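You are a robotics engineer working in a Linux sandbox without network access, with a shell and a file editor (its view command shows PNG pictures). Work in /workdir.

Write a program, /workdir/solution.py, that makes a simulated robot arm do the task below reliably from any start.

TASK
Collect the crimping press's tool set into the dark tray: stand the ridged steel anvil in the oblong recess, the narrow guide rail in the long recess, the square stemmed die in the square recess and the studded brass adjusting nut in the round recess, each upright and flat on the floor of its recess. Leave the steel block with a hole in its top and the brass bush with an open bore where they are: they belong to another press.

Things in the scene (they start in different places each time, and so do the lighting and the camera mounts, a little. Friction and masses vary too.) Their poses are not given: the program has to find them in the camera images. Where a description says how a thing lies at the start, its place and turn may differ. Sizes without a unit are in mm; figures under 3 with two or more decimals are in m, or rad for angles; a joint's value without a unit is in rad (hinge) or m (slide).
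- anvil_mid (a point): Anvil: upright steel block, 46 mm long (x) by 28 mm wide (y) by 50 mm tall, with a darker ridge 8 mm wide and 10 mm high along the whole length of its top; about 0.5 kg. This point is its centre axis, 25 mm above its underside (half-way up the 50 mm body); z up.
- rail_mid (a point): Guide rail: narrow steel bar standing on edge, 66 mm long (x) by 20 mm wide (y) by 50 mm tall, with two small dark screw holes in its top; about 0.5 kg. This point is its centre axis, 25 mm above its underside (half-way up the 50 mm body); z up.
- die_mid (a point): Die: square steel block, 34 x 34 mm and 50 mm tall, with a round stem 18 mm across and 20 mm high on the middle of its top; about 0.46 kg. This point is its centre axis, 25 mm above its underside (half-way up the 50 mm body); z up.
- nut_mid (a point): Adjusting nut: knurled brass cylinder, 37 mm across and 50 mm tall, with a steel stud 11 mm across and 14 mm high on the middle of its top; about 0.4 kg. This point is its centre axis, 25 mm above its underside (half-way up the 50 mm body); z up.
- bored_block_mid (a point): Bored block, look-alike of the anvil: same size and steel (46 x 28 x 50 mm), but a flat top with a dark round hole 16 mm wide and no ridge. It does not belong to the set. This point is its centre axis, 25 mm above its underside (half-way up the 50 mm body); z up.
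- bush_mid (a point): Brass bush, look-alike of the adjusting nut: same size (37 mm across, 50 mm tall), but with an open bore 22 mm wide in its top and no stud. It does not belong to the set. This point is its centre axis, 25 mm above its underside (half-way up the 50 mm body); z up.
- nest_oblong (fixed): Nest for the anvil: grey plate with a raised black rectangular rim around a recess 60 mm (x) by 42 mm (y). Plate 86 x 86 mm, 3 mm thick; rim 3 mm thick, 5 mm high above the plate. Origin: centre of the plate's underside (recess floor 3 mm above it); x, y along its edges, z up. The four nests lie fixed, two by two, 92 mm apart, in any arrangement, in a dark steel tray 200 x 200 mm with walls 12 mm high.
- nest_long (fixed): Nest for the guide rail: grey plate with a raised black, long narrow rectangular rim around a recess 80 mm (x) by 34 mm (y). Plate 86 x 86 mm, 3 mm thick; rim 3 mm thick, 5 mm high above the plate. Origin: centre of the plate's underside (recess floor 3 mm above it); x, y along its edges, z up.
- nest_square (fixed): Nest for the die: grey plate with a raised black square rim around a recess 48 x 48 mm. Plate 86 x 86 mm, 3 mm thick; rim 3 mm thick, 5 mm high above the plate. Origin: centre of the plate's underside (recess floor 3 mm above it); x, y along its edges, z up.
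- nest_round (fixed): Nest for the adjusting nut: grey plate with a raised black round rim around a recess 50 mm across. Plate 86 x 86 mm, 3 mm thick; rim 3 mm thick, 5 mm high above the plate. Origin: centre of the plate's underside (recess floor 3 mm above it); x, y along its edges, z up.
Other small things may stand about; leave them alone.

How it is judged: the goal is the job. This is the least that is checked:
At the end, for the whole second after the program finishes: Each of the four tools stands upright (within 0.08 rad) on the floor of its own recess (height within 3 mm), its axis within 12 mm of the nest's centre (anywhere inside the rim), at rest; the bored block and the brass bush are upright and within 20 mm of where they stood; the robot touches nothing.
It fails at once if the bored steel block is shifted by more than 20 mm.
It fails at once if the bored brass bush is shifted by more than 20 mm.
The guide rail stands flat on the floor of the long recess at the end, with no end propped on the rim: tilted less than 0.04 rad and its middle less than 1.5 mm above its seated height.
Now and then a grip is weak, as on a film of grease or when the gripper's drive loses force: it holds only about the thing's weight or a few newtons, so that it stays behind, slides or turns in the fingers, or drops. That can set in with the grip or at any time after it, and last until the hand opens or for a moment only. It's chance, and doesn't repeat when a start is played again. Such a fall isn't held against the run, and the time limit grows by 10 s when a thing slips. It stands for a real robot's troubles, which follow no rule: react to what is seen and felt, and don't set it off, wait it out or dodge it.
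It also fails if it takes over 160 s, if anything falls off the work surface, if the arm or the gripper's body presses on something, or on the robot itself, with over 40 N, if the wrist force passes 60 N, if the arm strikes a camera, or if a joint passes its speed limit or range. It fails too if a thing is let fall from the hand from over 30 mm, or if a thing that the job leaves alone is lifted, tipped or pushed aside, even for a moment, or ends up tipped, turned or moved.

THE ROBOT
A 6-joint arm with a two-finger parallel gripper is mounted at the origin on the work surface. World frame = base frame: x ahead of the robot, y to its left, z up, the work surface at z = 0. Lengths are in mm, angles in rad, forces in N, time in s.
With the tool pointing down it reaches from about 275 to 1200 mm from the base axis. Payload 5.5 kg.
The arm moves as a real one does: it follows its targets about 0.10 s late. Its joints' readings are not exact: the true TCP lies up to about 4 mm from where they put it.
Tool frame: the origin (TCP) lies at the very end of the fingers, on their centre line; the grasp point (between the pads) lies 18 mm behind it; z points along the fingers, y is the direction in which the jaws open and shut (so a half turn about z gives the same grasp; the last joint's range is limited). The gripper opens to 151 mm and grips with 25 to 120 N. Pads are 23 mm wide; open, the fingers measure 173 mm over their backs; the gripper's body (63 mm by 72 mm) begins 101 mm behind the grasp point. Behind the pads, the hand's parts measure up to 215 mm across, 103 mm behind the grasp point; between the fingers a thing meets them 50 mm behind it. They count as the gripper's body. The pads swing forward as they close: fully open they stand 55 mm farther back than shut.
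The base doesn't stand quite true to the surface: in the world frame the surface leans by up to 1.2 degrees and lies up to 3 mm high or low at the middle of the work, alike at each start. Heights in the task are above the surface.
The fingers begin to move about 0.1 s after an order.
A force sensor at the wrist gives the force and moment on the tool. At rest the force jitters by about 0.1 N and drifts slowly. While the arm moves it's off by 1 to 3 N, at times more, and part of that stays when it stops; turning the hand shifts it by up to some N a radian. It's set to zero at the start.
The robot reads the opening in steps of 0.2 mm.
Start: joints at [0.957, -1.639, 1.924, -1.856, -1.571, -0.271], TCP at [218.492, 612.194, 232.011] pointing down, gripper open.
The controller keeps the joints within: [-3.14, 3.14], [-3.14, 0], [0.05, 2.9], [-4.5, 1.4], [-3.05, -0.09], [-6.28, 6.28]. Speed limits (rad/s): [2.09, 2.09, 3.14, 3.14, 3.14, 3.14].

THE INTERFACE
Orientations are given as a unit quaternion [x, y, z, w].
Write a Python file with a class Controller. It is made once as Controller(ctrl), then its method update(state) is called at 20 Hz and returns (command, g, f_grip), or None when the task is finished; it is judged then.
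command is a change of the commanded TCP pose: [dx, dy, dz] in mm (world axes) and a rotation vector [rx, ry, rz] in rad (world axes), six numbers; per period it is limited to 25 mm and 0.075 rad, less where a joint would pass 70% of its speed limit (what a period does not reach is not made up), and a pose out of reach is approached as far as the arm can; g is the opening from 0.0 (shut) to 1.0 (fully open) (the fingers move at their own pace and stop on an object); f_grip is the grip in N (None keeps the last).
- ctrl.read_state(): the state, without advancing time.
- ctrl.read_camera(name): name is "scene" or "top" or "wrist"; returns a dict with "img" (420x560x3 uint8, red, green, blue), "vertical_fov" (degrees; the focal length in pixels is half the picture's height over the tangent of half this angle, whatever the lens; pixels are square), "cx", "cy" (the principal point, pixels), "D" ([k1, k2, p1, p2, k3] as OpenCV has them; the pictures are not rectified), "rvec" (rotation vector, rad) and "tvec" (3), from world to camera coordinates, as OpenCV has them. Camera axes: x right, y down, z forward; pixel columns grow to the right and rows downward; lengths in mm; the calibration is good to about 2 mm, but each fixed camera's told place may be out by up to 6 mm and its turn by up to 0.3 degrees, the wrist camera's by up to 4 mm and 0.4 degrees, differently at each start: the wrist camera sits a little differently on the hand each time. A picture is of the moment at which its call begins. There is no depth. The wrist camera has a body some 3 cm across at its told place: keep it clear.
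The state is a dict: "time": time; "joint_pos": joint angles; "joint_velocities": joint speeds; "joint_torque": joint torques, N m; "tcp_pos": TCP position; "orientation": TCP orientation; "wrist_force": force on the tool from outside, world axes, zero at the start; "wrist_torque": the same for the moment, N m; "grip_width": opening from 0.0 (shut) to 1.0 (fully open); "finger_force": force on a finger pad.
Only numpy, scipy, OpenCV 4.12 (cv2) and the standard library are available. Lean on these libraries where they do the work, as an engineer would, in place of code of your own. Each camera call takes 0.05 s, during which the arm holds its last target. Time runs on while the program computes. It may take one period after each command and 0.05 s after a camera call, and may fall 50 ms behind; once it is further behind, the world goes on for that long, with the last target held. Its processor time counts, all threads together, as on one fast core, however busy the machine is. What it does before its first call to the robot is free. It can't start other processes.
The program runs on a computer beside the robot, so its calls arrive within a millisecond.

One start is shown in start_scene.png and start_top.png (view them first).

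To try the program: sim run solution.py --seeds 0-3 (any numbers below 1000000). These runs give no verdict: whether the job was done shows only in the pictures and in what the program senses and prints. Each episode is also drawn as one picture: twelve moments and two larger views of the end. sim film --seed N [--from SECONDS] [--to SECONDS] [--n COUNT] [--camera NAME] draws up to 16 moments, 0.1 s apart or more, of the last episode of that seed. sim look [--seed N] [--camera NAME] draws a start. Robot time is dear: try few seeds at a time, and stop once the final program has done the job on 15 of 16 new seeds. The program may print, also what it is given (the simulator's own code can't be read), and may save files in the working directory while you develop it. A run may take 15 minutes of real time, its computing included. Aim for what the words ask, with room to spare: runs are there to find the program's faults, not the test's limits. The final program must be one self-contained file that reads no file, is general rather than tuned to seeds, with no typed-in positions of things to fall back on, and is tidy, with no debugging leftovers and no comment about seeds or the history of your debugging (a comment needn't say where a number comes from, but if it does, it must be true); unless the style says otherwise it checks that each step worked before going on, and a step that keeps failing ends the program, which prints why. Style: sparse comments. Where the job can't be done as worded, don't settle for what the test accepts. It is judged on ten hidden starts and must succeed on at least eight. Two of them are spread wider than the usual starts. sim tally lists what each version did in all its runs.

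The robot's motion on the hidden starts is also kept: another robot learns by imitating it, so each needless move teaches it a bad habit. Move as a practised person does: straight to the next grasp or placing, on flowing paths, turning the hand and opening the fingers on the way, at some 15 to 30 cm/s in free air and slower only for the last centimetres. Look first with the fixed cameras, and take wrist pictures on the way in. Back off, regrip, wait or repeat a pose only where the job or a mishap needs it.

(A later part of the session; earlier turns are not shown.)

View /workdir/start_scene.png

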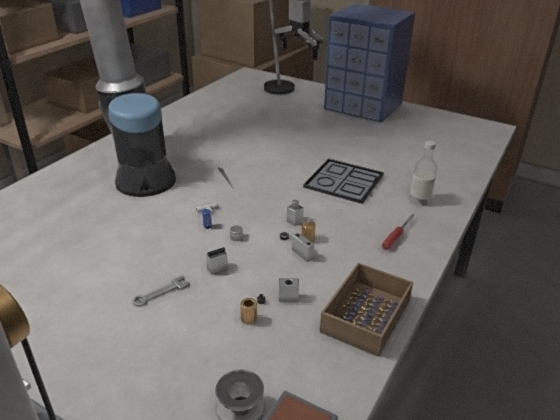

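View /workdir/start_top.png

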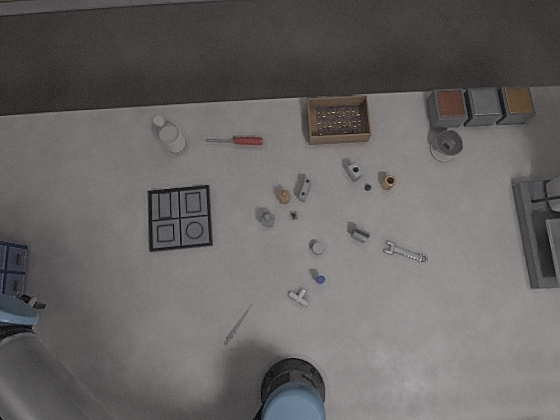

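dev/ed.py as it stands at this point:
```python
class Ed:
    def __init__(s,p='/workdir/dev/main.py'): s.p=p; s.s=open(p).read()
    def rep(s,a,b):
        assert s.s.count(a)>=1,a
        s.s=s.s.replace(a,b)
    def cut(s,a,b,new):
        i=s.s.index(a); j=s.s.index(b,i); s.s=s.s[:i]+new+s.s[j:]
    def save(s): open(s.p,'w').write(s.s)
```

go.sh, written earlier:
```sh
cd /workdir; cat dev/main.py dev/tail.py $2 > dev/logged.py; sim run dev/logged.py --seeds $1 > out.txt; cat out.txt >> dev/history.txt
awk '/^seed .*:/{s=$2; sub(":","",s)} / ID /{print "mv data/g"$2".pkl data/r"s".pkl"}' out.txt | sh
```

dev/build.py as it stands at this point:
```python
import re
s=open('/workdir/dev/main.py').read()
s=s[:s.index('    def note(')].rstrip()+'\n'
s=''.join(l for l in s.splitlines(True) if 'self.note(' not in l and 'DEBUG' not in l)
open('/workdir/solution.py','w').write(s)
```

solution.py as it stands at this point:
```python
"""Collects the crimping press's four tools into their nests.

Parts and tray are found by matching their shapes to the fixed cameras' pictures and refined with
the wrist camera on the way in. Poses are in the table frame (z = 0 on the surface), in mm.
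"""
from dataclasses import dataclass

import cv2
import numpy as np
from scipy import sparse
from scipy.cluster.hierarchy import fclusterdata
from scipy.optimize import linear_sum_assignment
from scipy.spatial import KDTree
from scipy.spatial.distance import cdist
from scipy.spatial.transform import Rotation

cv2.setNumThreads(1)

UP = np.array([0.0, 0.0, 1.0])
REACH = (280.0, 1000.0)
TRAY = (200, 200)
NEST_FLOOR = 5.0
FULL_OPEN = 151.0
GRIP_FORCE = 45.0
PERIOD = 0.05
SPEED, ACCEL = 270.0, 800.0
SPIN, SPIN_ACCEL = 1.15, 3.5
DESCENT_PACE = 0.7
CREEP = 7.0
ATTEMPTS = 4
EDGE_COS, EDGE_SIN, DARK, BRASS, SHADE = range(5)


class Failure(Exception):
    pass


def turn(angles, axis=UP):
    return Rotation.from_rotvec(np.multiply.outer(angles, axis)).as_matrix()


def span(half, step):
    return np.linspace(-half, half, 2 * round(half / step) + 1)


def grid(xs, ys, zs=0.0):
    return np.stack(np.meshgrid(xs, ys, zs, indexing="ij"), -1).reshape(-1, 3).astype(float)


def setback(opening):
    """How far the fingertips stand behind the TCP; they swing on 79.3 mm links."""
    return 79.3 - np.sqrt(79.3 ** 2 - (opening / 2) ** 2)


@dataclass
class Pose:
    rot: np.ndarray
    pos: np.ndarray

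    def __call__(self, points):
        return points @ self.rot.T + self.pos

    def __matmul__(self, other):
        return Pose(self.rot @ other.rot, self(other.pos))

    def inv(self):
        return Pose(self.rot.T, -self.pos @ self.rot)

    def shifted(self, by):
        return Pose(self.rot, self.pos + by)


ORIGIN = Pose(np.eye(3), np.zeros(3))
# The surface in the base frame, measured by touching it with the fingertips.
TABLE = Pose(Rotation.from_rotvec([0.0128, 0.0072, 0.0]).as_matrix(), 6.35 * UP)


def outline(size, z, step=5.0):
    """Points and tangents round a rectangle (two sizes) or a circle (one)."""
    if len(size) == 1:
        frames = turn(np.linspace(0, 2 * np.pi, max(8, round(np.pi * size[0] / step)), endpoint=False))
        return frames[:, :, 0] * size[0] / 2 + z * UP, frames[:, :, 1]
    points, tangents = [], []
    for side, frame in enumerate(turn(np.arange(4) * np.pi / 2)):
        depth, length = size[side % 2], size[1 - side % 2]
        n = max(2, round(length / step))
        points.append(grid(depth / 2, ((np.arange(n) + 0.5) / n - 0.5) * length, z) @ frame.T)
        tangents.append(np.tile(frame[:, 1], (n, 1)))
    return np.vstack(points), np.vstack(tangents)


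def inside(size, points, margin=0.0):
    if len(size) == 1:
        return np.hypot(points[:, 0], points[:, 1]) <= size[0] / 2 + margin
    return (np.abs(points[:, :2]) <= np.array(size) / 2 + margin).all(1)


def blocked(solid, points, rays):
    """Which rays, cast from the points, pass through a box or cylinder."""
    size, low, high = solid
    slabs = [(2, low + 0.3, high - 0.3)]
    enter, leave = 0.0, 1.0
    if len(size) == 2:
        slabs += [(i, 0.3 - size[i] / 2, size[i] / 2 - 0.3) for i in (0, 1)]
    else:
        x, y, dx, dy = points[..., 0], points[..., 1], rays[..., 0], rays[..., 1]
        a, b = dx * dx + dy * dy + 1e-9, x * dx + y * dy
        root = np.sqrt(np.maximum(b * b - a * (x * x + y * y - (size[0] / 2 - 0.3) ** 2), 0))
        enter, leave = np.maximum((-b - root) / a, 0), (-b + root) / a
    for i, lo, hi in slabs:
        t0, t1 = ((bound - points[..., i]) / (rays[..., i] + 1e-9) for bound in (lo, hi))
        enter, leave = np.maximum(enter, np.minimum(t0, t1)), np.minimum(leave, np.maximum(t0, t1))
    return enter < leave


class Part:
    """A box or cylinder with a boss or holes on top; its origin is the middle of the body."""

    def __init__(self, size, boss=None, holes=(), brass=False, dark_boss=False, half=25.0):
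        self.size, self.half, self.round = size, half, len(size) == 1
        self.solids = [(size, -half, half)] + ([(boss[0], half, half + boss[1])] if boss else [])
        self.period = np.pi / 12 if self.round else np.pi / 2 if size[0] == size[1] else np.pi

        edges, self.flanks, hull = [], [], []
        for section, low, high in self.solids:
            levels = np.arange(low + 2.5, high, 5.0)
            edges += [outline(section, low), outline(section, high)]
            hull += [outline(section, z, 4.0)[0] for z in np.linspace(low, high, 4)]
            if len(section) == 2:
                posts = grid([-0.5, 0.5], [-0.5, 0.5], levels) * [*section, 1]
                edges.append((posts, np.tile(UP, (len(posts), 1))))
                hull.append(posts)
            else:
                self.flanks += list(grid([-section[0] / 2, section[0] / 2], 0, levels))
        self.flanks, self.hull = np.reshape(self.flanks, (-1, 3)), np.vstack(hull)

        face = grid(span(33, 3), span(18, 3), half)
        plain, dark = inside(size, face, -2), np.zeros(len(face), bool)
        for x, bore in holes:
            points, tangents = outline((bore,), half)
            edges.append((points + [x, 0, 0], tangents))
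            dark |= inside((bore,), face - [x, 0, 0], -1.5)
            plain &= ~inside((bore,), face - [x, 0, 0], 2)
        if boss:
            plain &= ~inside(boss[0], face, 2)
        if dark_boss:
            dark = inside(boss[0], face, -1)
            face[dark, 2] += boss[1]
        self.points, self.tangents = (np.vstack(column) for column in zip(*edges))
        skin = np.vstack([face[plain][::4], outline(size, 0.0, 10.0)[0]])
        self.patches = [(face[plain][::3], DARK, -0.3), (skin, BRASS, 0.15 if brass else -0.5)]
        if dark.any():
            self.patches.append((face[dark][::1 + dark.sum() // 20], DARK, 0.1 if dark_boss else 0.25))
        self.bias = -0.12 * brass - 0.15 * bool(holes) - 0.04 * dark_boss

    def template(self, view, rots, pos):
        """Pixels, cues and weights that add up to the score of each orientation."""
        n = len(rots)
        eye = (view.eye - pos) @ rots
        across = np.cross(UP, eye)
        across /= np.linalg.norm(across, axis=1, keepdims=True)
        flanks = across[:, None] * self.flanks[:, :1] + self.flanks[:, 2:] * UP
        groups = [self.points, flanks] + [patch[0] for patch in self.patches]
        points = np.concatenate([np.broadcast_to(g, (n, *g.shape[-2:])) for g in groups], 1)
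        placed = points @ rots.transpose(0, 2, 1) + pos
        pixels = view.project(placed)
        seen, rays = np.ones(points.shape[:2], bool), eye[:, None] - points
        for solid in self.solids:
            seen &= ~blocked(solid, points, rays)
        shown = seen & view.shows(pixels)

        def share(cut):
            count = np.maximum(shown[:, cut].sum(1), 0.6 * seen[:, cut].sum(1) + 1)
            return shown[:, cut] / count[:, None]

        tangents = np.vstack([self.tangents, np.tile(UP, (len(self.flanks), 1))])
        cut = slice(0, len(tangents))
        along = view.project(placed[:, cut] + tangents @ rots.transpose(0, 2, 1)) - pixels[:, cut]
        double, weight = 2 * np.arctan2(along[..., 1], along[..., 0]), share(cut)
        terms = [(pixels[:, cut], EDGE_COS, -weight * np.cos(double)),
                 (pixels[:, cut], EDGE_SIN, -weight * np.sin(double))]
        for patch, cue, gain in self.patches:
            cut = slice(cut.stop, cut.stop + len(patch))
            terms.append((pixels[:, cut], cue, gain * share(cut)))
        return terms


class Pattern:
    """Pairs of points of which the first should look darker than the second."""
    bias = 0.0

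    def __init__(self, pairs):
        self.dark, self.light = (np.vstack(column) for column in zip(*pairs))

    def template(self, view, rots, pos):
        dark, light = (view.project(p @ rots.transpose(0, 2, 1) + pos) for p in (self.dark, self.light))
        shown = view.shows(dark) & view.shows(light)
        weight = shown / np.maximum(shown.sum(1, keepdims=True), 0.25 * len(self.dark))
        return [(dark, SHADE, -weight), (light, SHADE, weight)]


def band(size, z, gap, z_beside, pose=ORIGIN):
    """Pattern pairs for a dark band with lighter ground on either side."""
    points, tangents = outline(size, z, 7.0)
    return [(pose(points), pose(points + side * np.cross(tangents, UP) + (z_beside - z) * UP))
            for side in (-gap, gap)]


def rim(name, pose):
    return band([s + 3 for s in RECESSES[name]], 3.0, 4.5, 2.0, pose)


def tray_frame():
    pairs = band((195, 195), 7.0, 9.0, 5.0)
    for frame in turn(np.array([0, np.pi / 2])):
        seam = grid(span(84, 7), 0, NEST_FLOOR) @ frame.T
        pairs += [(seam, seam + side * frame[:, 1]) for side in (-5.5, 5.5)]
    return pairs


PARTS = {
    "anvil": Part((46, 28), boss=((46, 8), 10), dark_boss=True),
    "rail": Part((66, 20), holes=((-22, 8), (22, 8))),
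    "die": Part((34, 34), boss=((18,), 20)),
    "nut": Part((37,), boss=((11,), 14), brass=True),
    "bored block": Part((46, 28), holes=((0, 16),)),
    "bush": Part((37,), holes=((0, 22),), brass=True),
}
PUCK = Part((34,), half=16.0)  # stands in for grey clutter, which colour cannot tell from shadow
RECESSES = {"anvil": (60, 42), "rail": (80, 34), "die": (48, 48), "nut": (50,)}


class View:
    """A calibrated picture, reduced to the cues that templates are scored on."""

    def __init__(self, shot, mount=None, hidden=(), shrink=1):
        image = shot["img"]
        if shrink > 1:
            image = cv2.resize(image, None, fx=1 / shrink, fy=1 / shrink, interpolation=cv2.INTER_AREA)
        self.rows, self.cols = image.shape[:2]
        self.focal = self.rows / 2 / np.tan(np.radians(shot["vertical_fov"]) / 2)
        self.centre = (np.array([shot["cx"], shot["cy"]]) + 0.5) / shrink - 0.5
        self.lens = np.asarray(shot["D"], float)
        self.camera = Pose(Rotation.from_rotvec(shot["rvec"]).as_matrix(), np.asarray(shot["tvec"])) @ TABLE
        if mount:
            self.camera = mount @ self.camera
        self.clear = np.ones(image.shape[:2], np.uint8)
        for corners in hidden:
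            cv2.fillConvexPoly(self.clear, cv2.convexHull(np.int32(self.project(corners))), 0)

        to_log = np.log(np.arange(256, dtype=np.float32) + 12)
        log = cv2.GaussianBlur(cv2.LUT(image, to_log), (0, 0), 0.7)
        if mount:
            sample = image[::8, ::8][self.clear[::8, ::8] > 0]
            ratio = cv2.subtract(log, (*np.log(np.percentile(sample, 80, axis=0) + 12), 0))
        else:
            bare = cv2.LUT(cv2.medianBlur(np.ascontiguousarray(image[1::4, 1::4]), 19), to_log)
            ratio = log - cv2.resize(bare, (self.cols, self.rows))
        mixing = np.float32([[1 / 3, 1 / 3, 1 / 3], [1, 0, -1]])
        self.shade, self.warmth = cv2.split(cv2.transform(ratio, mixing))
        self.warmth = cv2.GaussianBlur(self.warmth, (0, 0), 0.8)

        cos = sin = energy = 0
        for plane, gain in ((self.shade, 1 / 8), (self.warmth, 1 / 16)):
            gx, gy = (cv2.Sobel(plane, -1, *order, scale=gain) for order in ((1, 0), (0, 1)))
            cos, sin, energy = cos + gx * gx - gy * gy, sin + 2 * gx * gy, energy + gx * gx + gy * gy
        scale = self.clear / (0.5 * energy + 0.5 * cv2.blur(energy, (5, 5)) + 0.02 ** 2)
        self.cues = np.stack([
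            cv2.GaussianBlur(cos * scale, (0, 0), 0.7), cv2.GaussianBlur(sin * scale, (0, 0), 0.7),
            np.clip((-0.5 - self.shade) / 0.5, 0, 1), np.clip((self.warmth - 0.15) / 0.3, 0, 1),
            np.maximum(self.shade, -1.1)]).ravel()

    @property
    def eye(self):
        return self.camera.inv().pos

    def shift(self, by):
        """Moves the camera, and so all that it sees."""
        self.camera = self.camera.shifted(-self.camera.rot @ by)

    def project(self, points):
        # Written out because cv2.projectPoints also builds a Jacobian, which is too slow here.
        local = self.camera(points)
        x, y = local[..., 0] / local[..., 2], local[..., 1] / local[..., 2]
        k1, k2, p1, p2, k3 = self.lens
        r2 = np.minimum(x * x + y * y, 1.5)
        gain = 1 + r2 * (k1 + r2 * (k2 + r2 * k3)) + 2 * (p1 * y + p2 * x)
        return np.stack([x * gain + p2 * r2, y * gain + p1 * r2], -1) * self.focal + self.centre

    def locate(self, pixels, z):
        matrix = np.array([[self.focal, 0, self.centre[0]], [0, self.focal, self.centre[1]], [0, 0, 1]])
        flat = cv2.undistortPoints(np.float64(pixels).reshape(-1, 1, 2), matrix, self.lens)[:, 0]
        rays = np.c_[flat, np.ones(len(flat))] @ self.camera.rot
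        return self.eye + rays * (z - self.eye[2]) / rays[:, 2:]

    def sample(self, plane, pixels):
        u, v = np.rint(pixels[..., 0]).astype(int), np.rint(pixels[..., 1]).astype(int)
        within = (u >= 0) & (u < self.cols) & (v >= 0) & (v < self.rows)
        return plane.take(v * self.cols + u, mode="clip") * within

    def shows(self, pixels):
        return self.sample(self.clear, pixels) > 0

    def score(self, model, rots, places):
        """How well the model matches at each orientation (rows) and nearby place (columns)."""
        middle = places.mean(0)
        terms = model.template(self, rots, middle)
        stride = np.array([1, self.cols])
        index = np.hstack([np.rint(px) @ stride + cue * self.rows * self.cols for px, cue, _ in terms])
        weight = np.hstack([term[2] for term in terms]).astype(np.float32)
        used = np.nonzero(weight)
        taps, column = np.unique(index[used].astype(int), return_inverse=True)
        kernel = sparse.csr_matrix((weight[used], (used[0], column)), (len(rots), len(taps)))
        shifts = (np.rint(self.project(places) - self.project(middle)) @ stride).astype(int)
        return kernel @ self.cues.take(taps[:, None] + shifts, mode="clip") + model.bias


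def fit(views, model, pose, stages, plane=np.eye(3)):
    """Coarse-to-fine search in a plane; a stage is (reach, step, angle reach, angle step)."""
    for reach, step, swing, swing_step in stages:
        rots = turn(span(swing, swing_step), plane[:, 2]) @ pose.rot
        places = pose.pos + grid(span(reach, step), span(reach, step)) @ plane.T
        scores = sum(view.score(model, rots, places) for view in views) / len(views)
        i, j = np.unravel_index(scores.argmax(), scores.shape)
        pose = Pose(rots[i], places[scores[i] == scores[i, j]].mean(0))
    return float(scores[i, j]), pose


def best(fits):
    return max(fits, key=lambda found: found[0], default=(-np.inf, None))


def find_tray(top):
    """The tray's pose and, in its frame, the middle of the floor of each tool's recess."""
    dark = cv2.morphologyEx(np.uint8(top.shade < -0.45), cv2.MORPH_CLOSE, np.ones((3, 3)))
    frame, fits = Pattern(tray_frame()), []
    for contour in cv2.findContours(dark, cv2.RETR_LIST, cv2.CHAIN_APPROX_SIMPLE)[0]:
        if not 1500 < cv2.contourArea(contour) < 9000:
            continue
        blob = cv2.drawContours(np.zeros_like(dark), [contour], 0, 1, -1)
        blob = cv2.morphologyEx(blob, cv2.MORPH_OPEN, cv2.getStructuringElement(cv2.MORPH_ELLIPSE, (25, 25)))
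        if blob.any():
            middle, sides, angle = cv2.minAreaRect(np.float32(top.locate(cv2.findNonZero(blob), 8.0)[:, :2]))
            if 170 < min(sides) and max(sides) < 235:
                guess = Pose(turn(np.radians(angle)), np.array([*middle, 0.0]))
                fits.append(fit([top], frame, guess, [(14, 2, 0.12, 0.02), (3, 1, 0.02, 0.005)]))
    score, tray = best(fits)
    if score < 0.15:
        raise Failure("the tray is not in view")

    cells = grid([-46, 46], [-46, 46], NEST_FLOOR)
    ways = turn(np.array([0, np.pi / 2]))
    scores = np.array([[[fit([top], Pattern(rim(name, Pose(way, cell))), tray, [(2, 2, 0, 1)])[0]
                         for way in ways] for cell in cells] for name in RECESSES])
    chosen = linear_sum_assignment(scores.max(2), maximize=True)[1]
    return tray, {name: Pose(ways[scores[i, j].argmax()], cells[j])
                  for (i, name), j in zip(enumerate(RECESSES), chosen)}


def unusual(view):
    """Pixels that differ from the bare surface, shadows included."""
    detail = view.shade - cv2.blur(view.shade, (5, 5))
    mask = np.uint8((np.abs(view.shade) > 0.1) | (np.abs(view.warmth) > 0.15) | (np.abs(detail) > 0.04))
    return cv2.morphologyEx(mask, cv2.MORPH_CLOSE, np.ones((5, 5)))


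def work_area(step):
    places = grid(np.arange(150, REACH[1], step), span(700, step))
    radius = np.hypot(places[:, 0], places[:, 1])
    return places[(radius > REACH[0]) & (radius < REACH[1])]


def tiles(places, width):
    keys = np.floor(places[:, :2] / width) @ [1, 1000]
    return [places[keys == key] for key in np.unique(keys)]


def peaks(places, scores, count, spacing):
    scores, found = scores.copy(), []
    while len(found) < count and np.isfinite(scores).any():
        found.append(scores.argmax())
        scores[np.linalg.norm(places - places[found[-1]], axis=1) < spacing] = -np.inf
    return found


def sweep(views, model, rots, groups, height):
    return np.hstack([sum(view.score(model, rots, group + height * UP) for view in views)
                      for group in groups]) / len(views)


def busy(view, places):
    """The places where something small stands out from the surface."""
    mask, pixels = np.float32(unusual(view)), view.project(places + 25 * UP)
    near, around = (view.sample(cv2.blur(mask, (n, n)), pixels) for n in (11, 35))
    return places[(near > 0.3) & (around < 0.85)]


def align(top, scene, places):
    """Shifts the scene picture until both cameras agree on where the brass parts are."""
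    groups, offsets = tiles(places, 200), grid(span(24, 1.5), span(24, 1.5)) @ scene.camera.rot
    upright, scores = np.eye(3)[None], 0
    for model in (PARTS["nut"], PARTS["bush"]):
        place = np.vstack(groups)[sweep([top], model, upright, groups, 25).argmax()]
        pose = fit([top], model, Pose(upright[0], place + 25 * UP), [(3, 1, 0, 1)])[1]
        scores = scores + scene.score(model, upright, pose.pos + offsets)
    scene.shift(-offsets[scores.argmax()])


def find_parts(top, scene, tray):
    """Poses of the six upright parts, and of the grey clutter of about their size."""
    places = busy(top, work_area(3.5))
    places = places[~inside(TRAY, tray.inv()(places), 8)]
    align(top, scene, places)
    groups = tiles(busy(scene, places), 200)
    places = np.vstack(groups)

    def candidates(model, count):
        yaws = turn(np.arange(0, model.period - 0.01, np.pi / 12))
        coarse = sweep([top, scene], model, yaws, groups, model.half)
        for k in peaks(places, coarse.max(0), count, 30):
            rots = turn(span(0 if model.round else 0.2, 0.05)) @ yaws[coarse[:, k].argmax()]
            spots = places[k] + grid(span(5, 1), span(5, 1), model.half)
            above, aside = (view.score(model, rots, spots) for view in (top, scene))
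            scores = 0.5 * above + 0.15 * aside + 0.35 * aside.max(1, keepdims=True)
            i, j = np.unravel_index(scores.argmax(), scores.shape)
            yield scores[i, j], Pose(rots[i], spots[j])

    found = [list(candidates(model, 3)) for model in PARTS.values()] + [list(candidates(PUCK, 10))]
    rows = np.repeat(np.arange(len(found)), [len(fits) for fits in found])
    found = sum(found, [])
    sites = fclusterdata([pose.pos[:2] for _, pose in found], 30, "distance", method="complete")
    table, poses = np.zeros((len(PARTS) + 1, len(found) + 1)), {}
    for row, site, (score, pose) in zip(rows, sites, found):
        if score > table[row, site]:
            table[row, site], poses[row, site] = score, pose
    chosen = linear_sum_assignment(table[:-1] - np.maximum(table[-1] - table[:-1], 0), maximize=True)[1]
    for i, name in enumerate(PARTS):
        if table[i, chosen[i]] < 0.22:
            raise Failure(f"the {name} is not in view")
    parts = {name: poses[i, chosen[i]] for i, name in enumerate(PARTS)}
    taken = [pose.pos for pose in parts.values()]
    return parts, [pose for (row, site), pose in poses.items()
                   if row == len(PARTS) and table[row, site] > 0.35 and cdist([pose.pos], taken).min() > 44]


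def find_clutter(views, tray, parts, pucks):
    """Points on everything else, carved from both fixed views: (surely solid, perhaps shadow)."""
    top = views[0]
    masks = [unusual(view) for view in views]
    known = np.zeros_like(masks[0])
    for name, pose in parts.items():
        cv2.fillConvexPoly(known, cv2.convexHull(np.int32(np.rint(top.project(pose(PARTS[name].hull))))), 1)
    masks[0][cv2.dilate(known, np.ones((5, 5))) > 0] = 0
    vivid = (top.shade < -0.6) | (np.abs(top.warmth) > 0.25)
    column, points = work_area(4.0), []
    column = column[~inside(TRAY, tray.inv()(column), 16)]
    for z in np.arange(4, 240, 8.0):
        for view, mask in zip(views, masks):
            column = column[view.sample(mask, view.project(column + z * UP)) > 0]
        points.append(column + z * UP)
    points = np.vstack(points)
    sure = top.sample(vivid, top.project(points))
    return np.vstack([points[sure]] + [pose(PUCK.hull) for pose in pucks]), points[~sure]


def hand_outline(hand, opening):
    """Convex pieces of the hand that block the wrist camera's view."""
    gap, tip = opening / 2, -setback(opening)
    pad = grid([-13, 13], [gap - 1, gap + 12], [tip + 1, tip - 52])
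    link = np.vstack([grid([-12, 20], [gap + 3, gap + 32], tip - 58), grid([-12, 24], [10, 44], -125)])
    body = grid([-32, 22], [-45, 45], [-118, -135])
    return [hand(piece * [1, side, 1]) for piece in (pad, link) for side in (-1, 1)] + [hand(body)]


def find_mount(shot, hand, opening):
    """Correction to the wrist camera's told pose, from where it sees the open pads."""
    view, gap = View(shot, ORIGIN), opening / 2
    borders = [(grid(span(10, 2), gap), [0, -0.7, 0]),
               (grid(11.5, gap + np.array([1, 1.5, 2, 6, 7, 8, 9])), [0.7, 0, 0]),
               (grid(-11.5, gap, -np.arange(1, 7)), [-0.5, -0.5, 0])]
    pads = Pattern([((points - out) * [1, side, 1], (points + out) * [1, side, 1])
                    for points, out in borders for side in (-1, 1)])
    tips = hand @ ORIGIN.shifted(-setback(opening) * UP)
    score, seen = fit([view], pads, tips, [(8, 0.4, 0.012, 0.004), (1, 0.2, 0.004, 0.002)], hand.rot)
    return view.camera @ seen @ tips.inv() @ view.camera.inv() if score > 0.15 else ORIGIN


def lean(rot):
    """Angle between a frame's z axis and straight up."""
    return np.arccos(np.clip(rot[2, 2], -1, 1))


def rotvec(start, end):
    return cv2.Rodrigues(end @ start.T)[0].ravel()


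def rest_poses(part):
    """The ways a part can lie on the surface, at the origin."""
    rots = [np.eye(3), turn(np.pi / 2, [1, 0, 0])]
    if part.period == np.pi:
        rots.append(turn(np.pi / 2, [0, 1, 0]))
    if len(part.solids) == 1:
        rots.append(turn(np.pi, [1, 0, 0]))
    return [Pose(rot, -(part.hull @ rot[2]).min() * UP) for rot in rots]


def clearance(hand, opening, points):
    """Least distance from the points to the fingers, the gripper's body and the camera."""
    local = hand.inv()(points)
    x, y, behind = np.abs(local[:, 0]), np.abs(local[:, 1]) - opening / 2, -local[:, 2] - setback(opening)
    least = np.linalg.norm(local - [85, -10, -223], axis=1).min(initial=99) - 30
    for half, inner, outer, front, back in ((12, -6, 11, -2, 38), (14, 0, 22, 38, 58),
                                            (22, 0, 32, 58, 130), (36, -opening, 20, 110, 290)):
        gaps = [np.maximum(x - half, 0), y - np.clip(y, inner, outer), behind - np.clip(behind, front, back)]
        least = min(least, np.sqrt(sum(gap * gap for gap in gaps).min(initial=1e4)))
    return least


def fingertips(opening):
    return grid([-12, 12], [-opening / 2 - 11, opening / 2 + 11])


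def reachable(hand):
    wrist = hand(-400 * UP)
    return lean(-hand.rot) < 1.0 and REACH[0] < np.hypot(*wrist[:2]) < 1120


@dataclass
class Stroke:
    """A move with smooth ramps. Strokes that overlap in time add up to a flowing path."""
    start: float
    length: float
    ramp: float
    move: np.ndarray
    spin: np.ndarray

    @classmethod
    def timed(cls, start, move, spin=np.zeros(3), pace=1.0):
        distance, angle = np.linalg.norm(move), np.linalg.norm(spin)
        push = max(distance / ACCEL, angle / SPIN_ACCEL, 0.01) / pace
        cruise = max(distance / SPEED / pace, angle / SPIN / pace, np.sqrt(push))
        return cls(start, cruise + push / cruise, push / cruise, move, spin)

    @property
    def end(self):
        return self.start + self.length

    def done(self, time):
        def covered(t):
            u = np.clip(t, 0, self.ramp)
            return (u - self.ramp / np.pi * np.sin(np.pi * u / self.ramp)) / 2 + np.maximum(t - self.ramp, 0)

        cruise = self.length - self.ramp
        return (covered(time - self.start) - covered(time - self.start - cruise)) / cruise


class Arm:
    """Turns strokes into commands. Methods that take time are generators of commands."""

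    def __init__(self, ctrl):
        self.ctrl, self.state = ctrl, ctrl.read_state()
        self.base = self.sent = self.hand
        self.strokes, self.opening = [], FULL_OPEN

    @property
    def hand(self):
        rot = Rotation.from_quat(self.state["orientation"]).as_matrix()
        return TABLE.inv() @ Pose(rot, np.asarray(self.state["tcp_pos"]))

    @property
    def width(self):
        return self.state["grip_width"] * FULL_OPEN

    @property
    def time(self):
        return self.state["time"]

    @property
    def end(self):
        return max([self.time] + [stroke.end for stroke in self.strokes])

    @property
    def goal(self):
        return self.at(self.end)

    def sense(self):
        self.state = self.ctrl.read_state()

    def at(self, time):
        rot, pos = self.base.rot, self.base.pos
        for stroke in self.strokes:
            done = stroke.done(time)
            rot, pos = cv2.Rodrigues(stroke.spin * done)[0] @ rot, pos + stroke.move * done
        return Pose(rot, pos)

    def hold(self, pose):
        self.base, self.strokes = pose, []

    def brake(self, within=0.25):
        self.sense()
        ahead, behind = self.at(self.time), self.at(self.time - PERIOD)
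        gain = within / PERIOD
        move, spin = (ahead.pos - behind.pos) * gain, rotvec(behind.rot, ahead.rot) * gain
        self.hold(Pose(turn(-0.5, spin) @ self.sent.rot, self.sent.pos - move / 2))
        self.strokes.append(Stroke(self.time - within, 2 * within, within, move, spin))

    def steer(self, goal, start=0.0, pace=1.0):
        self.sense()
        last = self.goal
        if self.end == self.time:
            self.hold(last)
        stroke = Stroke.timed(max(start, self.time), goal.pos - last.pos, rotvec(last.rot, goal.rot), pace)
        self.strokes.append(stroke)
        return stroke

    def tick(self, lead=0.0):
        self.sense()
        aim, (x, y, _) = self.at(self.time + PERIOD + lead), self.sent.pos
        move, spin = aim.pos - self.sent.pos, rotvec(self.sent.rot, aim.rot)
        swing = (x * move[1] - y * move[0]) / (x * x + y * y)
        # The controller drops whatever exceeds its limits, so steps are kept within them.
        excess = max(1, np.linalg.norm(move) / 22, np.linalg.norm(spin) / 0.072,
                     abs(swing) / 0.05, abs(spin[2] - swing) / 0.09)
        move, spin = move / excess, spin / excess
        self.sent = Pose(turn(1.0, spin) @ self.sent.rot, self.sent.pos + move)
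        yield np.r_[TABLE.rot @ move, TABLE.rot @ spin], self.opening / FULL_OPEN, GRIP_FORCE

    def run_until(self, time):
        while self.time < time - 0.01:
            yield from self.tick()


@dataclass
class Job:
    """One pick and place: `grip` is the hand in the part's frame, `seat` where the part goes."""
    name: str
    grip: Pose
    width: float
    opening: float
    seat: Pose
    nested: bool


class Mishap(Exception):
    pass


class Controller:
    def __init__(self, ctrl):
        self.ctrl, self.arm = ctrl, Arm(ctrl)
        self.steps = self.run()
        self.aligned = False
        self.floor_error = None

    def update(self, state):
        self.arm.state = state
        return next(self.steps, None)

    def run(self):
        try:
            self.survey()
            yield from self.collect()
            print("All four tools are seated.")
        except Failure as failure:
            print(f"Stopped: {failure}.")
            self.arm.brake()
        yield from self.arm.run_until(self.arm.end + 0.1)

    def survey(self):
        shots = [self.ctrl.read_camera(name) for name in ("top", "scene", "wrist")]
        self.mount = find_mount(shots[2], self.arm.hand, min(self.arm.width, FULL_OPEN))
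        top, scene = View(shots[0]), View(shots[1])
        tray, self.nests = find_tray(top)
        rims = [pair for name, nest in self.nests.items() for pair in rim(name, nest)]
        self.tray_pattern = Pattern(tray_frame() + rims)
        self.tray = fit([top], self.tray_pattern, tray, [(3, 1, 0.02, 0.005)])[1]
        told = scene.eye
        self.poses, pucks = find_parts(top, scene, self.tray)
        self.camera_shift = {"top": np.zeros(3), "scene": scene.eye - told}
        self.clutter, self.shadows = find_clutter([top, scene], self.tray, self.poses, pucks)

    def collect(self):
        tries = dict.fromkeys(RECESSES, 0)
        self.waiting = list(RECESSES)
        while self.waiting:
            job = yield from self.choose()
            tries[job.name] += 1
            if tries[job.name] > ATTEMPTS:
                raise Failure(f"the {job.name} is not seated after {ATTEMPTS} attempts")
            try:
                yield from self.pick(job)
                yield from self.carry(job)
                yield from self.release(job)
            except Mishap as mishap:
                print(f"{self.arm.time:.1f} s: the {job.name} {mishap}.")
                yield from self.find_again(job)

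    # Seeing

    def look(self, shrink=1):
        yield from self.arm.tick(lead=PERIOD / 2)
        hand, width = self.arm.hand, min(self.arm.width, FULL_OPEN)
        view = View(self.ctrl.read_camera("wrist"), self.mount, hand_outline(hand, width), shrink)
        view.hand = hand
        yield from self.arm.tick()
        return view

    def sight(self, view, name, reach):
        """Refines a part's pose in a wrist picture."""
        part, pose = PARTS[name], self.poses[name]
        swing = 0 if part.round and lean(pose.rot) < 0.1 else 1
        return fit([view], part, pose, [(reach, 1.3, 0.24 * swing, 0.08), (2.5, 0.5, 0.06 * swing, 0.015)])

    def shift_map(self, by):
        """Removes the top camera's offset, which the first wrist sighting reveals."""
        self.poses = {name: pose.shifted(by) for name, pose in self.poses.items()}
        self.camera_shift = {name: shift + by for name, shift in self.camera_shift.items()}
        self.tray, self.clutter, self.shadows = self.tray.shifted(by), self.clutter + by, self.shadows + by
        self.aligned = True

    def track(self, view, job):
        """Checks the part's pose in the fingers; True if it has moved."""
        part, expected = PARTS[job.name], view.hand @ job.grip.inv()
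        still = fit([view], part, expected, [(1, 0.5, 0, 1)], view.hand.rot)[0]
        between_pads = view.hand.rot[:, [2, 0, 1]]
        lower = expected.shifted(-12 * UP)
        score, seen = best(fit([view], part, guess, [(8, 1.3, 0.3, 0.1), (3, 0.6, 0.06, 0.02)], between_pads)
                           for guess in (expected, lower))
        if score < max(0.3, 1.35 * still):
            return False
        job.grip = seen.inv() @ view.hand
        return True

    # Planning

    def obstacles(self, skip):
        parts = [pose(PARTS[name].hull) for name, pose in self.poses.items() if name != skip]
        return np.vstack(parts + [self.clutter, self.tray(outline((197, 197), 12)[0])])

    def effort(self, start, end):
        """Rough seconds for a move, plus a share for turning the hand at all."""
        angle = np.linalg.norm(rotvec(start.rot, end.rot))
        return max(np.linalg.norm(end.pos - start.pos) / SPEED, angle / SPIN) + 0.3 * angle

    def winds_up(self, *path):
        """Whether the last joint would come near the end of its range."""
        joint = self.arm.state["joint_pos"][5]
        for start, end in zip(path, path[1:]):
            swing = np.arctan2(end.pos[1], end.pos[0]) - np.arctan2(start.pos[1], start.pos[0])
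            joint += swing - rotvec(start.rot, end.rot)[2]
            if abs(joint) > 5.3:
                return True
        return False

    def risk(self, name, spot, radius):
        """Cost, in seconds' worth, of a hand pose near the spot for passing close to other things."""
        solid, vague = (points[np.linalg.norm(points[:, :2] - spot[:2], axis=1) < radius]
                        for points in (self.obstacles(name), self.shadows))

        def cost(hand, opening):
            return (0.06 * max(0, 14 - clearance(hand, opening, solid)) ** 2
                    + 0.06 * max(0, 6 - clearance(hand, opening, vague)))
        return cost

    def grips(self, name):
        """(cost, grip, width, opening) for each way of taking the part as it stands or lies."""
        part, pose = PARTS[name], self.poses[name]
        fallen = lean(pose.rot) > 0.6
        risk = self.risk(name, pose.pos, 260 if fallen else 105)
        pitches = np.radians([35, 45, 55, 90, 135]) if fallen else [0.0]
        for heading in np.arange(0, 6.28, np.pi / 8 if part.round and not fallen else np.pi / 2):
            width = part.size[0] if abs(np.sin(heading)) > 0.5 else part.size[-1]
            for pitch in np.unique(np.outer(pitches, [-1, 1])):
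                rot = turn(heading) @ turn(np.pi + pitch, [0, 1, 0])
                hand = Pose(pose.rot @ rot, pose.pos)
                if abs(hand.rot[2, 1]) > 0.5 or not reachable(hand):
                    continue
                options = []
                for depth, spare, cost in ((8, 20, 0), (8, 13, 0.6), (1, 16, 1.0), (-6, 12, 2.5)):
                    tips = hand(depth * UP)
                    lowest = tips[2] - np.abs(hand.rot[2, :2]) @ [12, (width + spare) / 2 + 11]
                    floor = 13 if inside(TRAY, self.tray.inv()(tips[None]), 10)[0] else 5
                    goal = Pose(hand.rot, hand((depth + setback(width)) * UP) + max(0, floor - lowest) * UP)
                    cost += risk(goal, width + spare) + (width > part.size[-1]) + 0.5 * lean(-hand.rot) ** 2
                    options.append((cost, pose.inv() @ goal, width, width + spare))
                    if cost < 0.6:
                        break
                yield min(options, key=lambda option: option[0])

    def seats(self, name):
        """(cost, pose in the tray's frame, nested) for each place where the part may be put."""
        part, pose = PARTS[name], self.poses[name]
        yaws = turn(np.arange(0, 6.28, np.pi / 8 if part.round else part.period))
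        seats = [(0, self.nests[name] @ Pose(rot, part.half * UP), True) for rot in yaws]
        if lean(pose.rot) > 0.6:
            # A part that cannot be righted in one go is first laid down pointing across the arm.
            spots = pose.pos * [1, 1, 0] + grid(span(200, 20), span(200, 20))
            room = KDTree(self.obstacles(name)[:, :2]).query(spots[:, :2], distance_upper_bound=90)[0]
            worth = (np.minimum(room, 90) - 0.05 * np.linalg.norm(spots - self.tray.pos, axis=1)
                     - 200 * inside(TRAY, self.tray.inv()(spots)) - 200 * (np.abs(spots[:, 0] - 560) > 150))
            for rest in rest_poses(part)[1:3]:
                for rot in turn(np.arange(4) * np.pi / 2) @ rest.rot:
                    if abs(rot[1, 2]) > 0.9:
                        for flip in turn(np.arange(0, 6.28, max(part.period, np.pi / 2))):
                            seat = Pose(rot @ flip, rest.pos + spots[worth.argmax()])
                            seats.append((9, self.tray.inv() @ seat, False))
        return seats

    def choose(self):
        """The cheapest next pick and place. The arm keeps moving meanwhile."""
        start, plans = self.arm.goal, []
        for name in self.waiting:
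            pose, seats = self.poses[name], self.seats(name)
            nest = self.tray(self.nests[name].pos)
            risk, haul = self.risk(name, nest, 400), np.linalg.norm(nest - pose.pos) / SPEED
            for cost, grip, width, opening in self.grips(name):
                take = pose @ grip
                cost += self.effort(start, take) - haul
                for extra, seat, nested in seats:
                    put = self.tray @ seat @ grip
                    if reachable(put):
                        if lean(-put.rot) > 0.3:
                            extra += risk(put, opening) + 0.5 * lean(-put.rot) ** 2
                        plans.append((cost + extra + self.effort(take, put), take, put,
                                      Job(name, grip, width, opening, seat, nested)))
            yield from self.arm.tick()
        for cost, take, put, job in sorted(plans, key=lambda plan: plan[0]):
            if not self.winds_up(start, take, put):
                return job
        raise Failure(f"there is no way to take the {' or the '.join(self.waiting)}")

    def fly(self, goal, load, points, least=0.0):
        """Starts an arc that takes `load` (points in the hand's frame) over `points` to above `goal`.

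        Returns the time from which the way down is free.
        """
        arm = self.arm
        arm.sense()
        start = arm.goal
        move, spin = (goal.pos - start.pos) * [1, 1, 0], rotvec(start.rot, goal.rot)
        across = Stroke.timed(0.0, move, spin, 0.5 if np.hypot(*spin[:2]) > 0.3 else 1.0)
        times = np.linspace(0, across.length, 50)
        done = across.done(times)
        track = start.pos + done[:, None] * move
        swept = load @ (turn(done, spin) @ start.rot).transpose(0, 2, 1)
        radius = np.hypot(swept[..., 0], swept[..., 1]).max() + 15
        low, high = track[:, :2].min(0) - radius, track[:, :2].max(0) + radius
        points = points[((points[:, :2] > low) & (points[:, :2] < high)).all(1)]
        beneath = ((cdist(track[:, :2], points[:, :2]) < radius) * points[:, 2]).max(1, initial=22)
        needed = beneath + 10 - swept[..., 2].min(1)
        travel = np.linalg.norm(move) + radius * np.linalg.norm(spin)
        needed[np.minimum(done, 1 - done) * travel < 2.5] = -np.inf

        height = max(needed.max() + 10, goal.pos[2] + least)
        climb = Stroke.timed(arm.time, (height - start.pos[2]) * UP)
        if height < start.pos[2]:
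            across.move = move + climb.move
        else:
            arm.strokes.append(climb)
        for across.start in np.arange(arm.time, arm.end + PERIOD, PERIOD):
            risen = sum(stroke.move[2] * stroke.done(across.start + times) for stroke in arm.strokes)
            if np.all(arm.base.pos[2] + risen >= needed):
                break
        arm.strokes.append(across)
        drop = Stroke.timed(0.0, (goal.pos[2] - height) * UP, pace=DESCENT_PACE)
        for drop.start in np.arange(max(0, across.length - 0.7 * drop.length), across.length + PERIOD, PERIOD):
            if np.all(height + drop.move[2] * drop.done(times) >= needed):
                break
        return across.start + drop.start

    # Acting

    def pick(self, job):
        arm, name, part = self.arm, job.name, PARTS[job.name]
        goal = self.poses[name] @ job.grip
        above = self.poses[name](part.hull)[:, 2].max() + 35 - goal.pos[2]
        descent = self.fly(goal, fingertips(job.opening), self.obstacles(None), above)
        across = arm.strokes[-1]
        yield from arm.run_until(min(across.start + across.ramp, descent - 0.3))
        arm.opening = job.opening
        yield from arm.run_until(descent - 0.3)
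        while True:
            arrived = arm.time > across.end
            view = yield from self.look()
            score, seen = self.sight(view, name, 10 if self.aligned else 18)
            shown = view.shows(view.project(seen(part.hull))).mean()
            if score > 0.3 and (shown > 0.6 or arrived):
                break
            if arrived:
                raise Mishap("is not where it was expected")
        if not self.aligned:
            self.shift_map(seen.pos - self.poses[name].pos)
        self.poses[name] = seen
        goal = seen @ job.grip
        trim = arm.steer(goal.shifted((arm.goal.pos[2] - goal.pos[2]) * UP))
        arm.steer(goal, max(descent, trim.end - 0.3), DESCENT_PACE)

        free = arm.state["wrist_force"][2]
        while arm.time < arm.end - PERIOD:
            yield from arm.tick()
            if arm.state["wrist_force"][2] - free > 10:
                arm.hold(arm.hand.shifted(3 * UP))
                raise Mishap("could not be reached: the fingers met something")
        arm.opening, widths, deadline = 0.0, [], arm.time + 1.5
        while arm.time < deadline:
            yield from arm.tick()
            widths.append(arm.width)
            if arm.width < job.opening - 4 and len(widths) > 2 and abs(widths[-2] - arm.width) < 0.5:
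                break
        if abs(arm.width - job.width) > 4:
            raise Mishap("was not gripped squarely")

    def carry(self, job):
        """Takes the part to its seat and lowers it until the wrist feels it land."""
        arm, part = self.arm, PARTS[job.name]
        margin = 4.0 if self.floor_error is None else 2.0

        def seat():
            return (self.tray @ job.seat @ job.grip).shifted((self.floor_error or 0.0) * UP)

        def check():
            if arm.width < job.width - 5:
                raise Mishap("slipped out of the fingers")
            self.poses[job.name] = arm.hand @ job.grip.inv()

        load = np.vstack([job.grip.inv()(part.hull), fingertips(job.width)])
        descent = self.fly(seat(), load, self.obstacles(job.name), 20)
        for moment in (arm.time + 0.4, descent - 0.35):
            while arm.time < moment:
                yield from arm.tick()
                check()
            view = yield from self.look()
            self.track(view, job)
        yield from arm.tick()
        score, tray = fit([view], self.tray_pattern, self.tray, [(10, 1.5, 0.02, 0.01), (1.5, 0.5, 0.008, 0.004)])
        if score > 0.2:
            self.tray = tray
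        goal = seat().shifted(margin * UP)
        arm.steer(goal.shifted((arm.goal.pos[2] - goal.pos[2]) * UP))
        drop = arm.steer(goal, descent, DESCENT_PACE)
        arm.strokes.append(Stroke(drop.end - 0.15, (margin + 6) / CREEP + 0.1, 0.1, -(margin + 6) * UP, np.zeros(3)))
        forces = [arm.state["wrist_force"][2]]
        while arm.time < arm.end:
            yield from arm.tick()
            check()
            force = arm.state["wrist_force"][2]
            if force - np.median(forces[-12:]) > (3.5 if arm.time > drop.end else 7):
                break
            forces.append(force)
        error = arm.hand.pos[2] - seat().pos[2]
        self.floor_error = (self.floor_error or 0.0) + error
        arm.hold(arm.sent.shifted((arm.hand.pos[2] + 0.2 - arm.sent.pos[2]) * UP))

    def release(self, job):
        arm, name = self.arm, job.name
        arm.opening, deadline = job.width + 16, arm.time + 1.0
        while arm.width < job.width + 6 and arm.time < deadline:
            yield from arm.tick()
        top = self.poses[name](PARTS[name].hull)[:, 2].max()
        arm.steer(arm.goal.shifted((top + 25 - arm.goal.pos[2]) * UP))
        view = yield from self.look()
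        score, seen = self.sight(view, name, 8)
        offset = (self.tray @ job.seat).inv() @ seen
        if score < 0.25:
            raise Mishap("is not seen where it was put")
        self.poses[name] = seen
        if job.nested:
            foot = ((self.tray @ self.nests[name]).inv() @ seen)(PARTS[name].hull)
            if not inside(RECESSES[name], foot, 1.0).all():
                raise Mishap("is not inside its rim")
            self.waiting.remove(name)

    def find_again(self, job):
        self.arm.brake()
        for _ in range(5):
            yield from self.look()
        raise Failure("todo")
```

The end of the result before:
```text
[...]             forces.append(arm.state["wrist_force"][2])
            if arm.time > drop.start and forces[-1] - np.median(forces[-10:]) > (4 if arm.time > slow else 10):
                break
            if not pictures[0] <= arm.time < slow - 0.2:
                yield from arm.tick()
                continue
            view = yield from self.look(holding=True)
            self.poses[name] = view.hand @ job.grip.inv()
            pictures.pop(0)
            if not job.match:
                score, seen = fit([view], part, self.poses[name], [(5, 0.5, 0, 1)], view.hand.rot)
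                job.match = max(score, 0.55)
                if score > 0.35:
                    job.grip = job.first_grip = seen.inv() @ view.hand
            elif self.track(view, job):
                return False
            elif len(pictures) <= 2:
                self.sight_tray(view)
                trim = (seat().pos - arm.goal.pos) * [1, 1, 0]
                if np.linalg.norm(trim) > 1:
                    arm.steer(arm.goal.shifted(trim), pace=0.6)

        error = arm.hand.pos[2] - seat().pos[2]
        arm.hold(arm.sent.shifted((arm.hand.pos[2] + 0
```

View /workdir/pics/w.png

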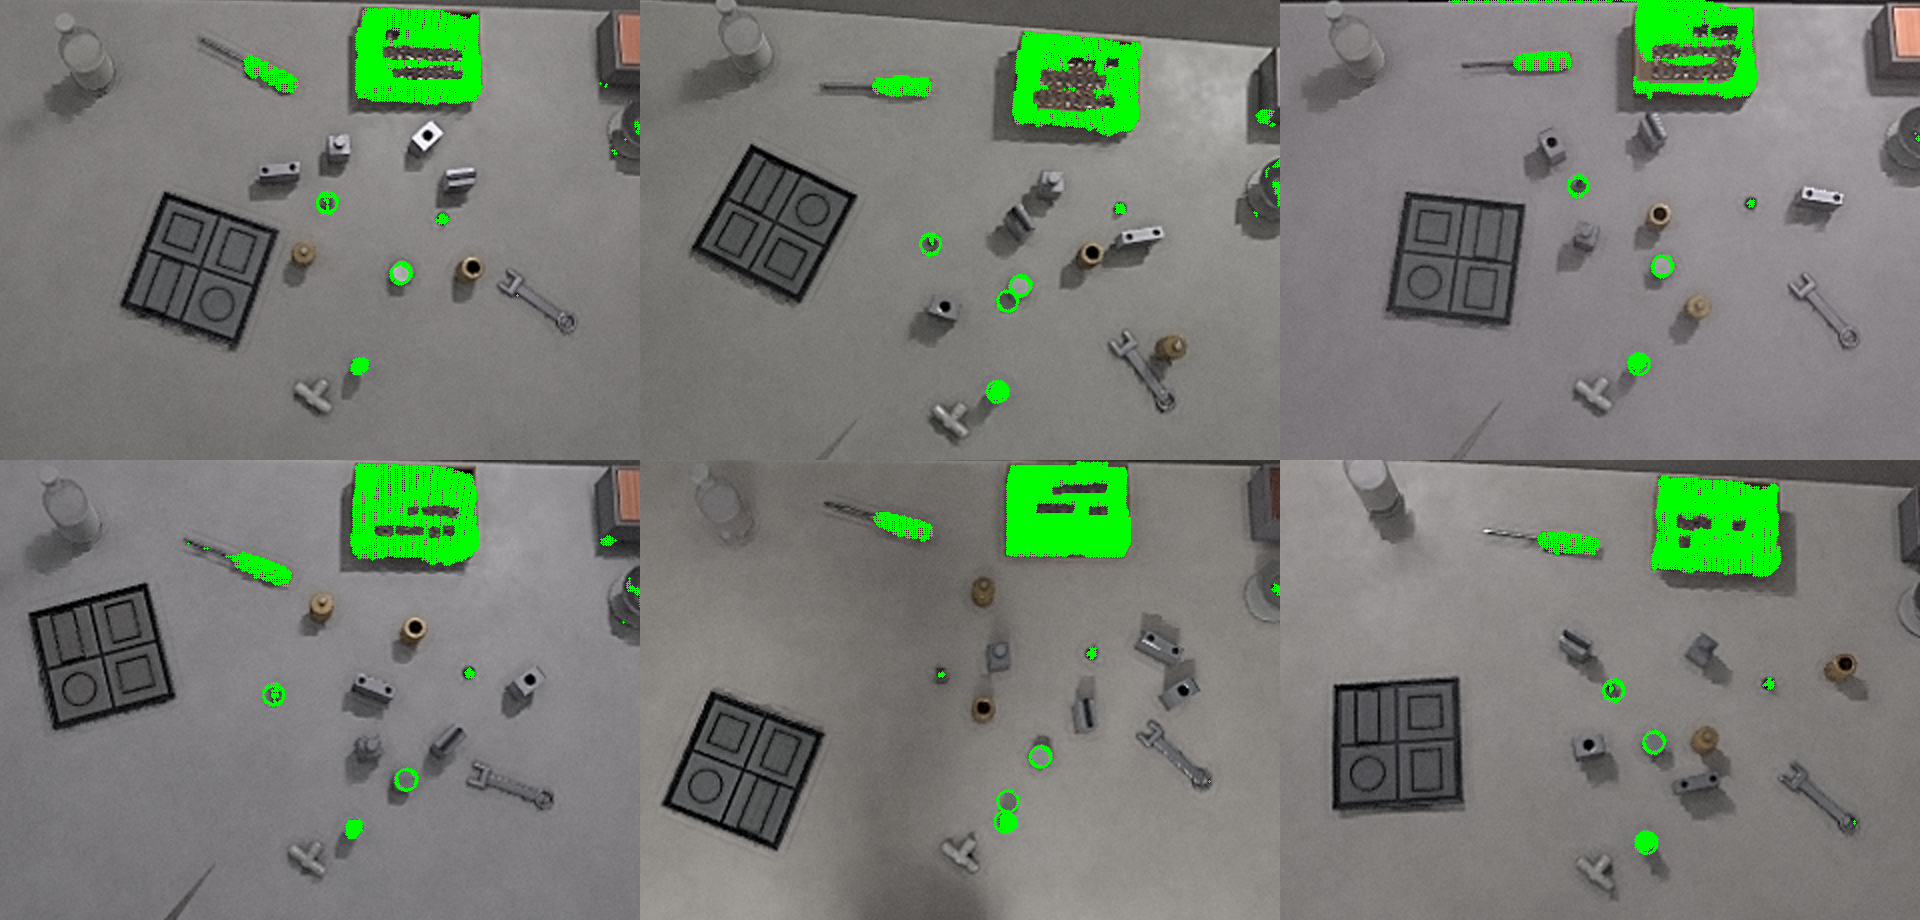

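```bash
cd /workdir; PYTHONPATH=dev python3 - <<'E'
from ed import Ed
e=Ed()
e.rep("self.in_doubt |= error > 3","self.in_doubt |= job.nested and error > 3")
e.cut("            if arm.width < job.width - 9:","            moved =",'''            if not found:
                # Assume that it hangs as low as it can: by the boss, or by the top of the body.
                height = part.hull[:, 2].max() if arm.width < job.width - 9 else part.half
                job.grip = Pose(job.grip.rot, (height - 6) * UP)
''')
e.rep("            if arm.time > drop.start and forces","            sinking = arm.sent.pos[2] < arm.hand.pos[2] and arm.time > slow - 1\n            if sinking and forces")
e.rep("        drop = arm.steer(goal, descent, DESCENT_PACE)\n        depth = 40\n        arm.strokes.append(Stroke(arm.end - 0.15, depth / CREEP + 0.1, 0.1, -depth * UP, np.zeros(3)))\n        slow = arm.strokes[-1].start + 0.15\n","        arm.steer(goal, descent, DESCENT_PACE)\n        slow = arm.end\n        arm.creep(40)\n")
e.rep("    def tick(self",'''    def creep(self, depth):
        self.strokes.append(Stroke(self.end - 0.15, depth / CREEP + 0.1, 0.1, -depth * UP, np.zeros(3)))

    def resync(self):
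        """At rest: takes the measured pose as the commanded one if the two have parted."""
        if np.linalg.norm(self.hand.pos - self.sent.pos) > 3:
            self.sent = self.hand
            self.hold(self.sent)

    def tick(self''')
e.rep("        move, spin = aim.pos - self.sent.pos,","        move, spin = off_base(aim.pos) - self.sent.pos,")
e.rep("def reachable(",'''def off_base(pos):
    """The nearest position that is not too close to the robot's base."""
    stretch = max(1, REACH[0] / np.hypot(*pos[:2]))
    return pos * [stretch, stretch, 1]


def reachable(''')
e.rep("            stop[:2] *= max(1, (REACH[0] + 20) / np.hypot(*stop[:2]))\n","")
e.rep("[place * [1, 1, 0] + level @ [-20, side, -180] for","[off_base(place * [1, 1, 0] + level @ [-20, side, -180]) for")
e.rep("            self.sight_tray(views[-1], 14)\n","            arm.resync()\n            self.sight_tray(views[-1], 14)\n")
e.rep("            worth = (np.minimum(room, 90) - 0.05 * np.linalg.norm(spots - self.tray.pos, axis=1)\n                     - 200 * inside(TRAY, self.tray.inv()(spots)) - 200 * (np.abs(spots[:, 0] - 560) > 150))","""            awkward = np.abs(np.linalg.norm(spots, axis=1) - np.mean(REACH)) > 170
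            worth = (np.minimum(room, 90) - 0.05 * np.linalg.norm(spots - self.tray.pos, axis=1)
                     - 200 * (awkward | inside(TRAY, self.tray.inv()(spots))))""")
e.rep("        for across.start in np.arange(arm.time, arm.end + PERIOD, PERIOD):\n","        for moment in np.arange(arm.time, arm.end + PERIOD, PERIOD):\n            across.start = moment\n")
e.rep("        for drop.start in np.arange(max(0, across.length - 0.7 * drop.length), across.length + PERIOD, PERIOD):\n            if np.all(height + drop.move[2] * drop.done(times) >= needed):\n                break\n        return across.start + drop.start","        for delay in np.arange(max(0, across.length - 0.7 * drop.length), across.length + PERIOD, PERIOD):\n            if np.all(height + drop.move[2] * drop.done(times - delay) >= needed):\n                break\n        return across.start + delay")
e.rep("\n        error = arm.hand.pos[2] - seat().pos[2]\n",'''        return (yield from self.check_landing(job, arm.hand.pos[2] - seat().pos[2], routine))

    def check_landing(self, job, error, routine):
        """Eases off the contact, felt `error` mm early; True if the part may be let go."""
        arm, name = self.arm, job.name
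''')
e.rep("        margin = 7.0 if job.slipped or name in self.disturbed else 3.0","        routine = not job.slipped and name not in self.disturbed")
e.rep("seat().shifted(margin * UP)","seat().shifted((3 if routine else 7) * UP)"); e.rep("and margin < 5","and routine")
e.rep("        self.lens = np","        self.hand, self.smear = None, 0.0\n        self.lens = np")
e.rep("class Failure(Exception):\n    pass\n",'class Failure(Exception):\n    """The job cannot go on."""\n\n\nclass Mishap(Exception):\n    """A step went wrong; the part has to be found and taken again."""\n')
e.rep("class Mishap(Exception):\n    pass\n\n\n","")
e.rep("self.disturbed = {}\n","self.disturbed = {}  # dropped parts, with the wrist views they were found in\n")
e.rep("for cost, take, put, job in sorted","for cost, take, put, job in sorted")
e.save()
e=Ed('dev/build.py'); e.rep("open('/workdir/solution.py'","s=s.replace('for cost, take, put, job in','for _, take, put, job in')\nopen('/workdir/solution.py'"); e.save()
E
sh dev/go.sh 30-32 dev/topple.py; grep -vE " (tray|closed|held) |ID|drawn" out.txt | sed 's/np.float64//g;s/array//g;s/(forces.*limit)//' | cut -c1-190
```

```text
seed 30: ran (21.22 s, 2.08 s of it while the program computed)
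  peaks : {'wrist_N': 13.69, 'joint_speed': 0.43}
  printed:
    1.92 plan nut 3.38 37 57 [  0.     0.   -10.19] 22.46
    5.02 sight nut 0.70 0.94 35.11 [ 6.96 -3.61  0.  ] 0.00
    12.2 s: the nut TOPPLED at [536.4   68.82  56.  ].
    14.07 search nut [((0.52), ([560.53,  83.95,  18.67]), (1.57)), ((0.52), ([560.07,  84.41,  17.47]), (1.6)), ((0.51), ([560.48,  84.  ,  18.67]), (1.61)), ((0.47), ([560.48,  84.5 ,  16.
    14.82 plan nut -7.15 37 57 [-5.44  0.   -7.2 ] 21.94
    15.62 sight nut 0.60 1.00 88.27 [ 0.25 -0.5   0.  ] 0.00
    Traceback (most recent call last):
      File "/workdir/dev/logged.py", line 1327, in update
        try: r=super().update(st)
               ~~~~~~~~~~~~~~^^^^
      File "/workdir/dev/logged.py", line 793, in update
        return next(self.steps, None)
      File "/workdir/dev/logged.py", line 798, in run
        yield from self.collect()
      File "/workdir/dev/logged.py", line 831, in collect
        yield from self.carry(job)
      File "/workdir/dev/logged.py", line 1340, in carry
        return (yield from super().carry(job))
                ^^^^^^^^^^^^^^^^^^^^^^^^^^^^^
      File "/workdir/dev/logged.py", line 1113, in carry
        if (yield from self.set_down(job)):
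            ^^^^^^^^^^^^^^^^^^^^^^^^^^^^^
      File "/workdir/dev/logged.py", line 1180, in set_down
        return (yield from self.check_landing(job, arm.hand.pos[2] - seat().pos[2], routine))
                ^^^^^^^^^^^^^^^^^^^^^^^^^^^^^^^^^^^^^^^^^^^^^^^^^^^^^^^^^^^^^^^^^^^^^^^^^^^^
      File "/workdir/dev/logged.py", line 1185, in check_landing
        self.note("landed", error, self.floor_error, forces[-1], arm.time - slow)
                                                     ^^^^^^
    NameError: name 'forces' is not defined
seed 31: ran (22.33 s, 1.43 s of it while the program computed)
  peaks : {'wrist_N': 18.15, 'joint_speed': 0.34}
  printed:
    1.38 plan nut 3.70 37 57 [  0.     0.   -10.19] 24.12
    4.38 sight nut 0.64 0.92 88.45 [-4.39 -3.32  0.  ] 0.00
    13.5 s: the nut TOPPLED at [608.33 210.34  56.  ].
    15.33 search nut [((0.54), ([582.91, 264.56,  17.07]), (1.57)), ((0.54), ([583.58, 264.73,  17.47]), (1.58)), ((0.49), ([583.01, 264.26,  19.47]), (1.48)), ((0.47), ([582.98, 264.73,  19
    15.98 plan nut -7.13 37 57 [-7.29  0.   -5.84] 39.19
    16.58 sight nut 0.54 1.00 100.64 [-1.   -0.25  0.  ] 0.02
    Traceback (most recent call last):
      File "/workdir/dev/logged.py", line 1327, in update
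        try: r=super().update(st)
               ~~~~~~~~~~~~~~^^^^
      File "/workdir/dev/logged.py", line 793, in update
        return next(self.steps, None)
      File "/workdir/dev/logged.py", line 798, in run
        yield from self.collect()
      File "/workdir/dev/logged.py", line 831, in collect
        yield from self.carry(job)
      File "/workdir/dev/logged.py", line 1340, in carry
        return (yield from super().carry(job))
                ^^^^^^^^^^^^^^^^^^^^^^^^^^^^^
      File "/workdir/dev/logged.py", line 1113, in carry
        if (yield from self.set_down(job)):
            ^^^^^^^^^^^^^^^^^^^^^^^^^^^^^
      File "/workdir/dev/logged.py", line 1180, in set_down
        return (yield from self.check_landing(job, arm.hand.pos[2] - seat().pos[2], routine))
                ^^^^^^^^^^^^^^^^^^^^^^^^^^^^^^^^^^^^^^^^^^^^^^^^^^^^^^^^^^^^^^^^^^^^^^^^^^^^
      File "/workdir/dev/logged.py", line 1185, in check_landing
        self.note("landed", error, self.floor_error, forces[-1], arm.time - slow)
                                                     ^^^^^^
    NameError: name 'forces' is not defined
seed 32: ran (1.9 s, 0.1 s of it while the program computed)
  peaks : {'wrist_N': 0.03, 'joint_speed': 0.0}
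  printed:
3 run
```

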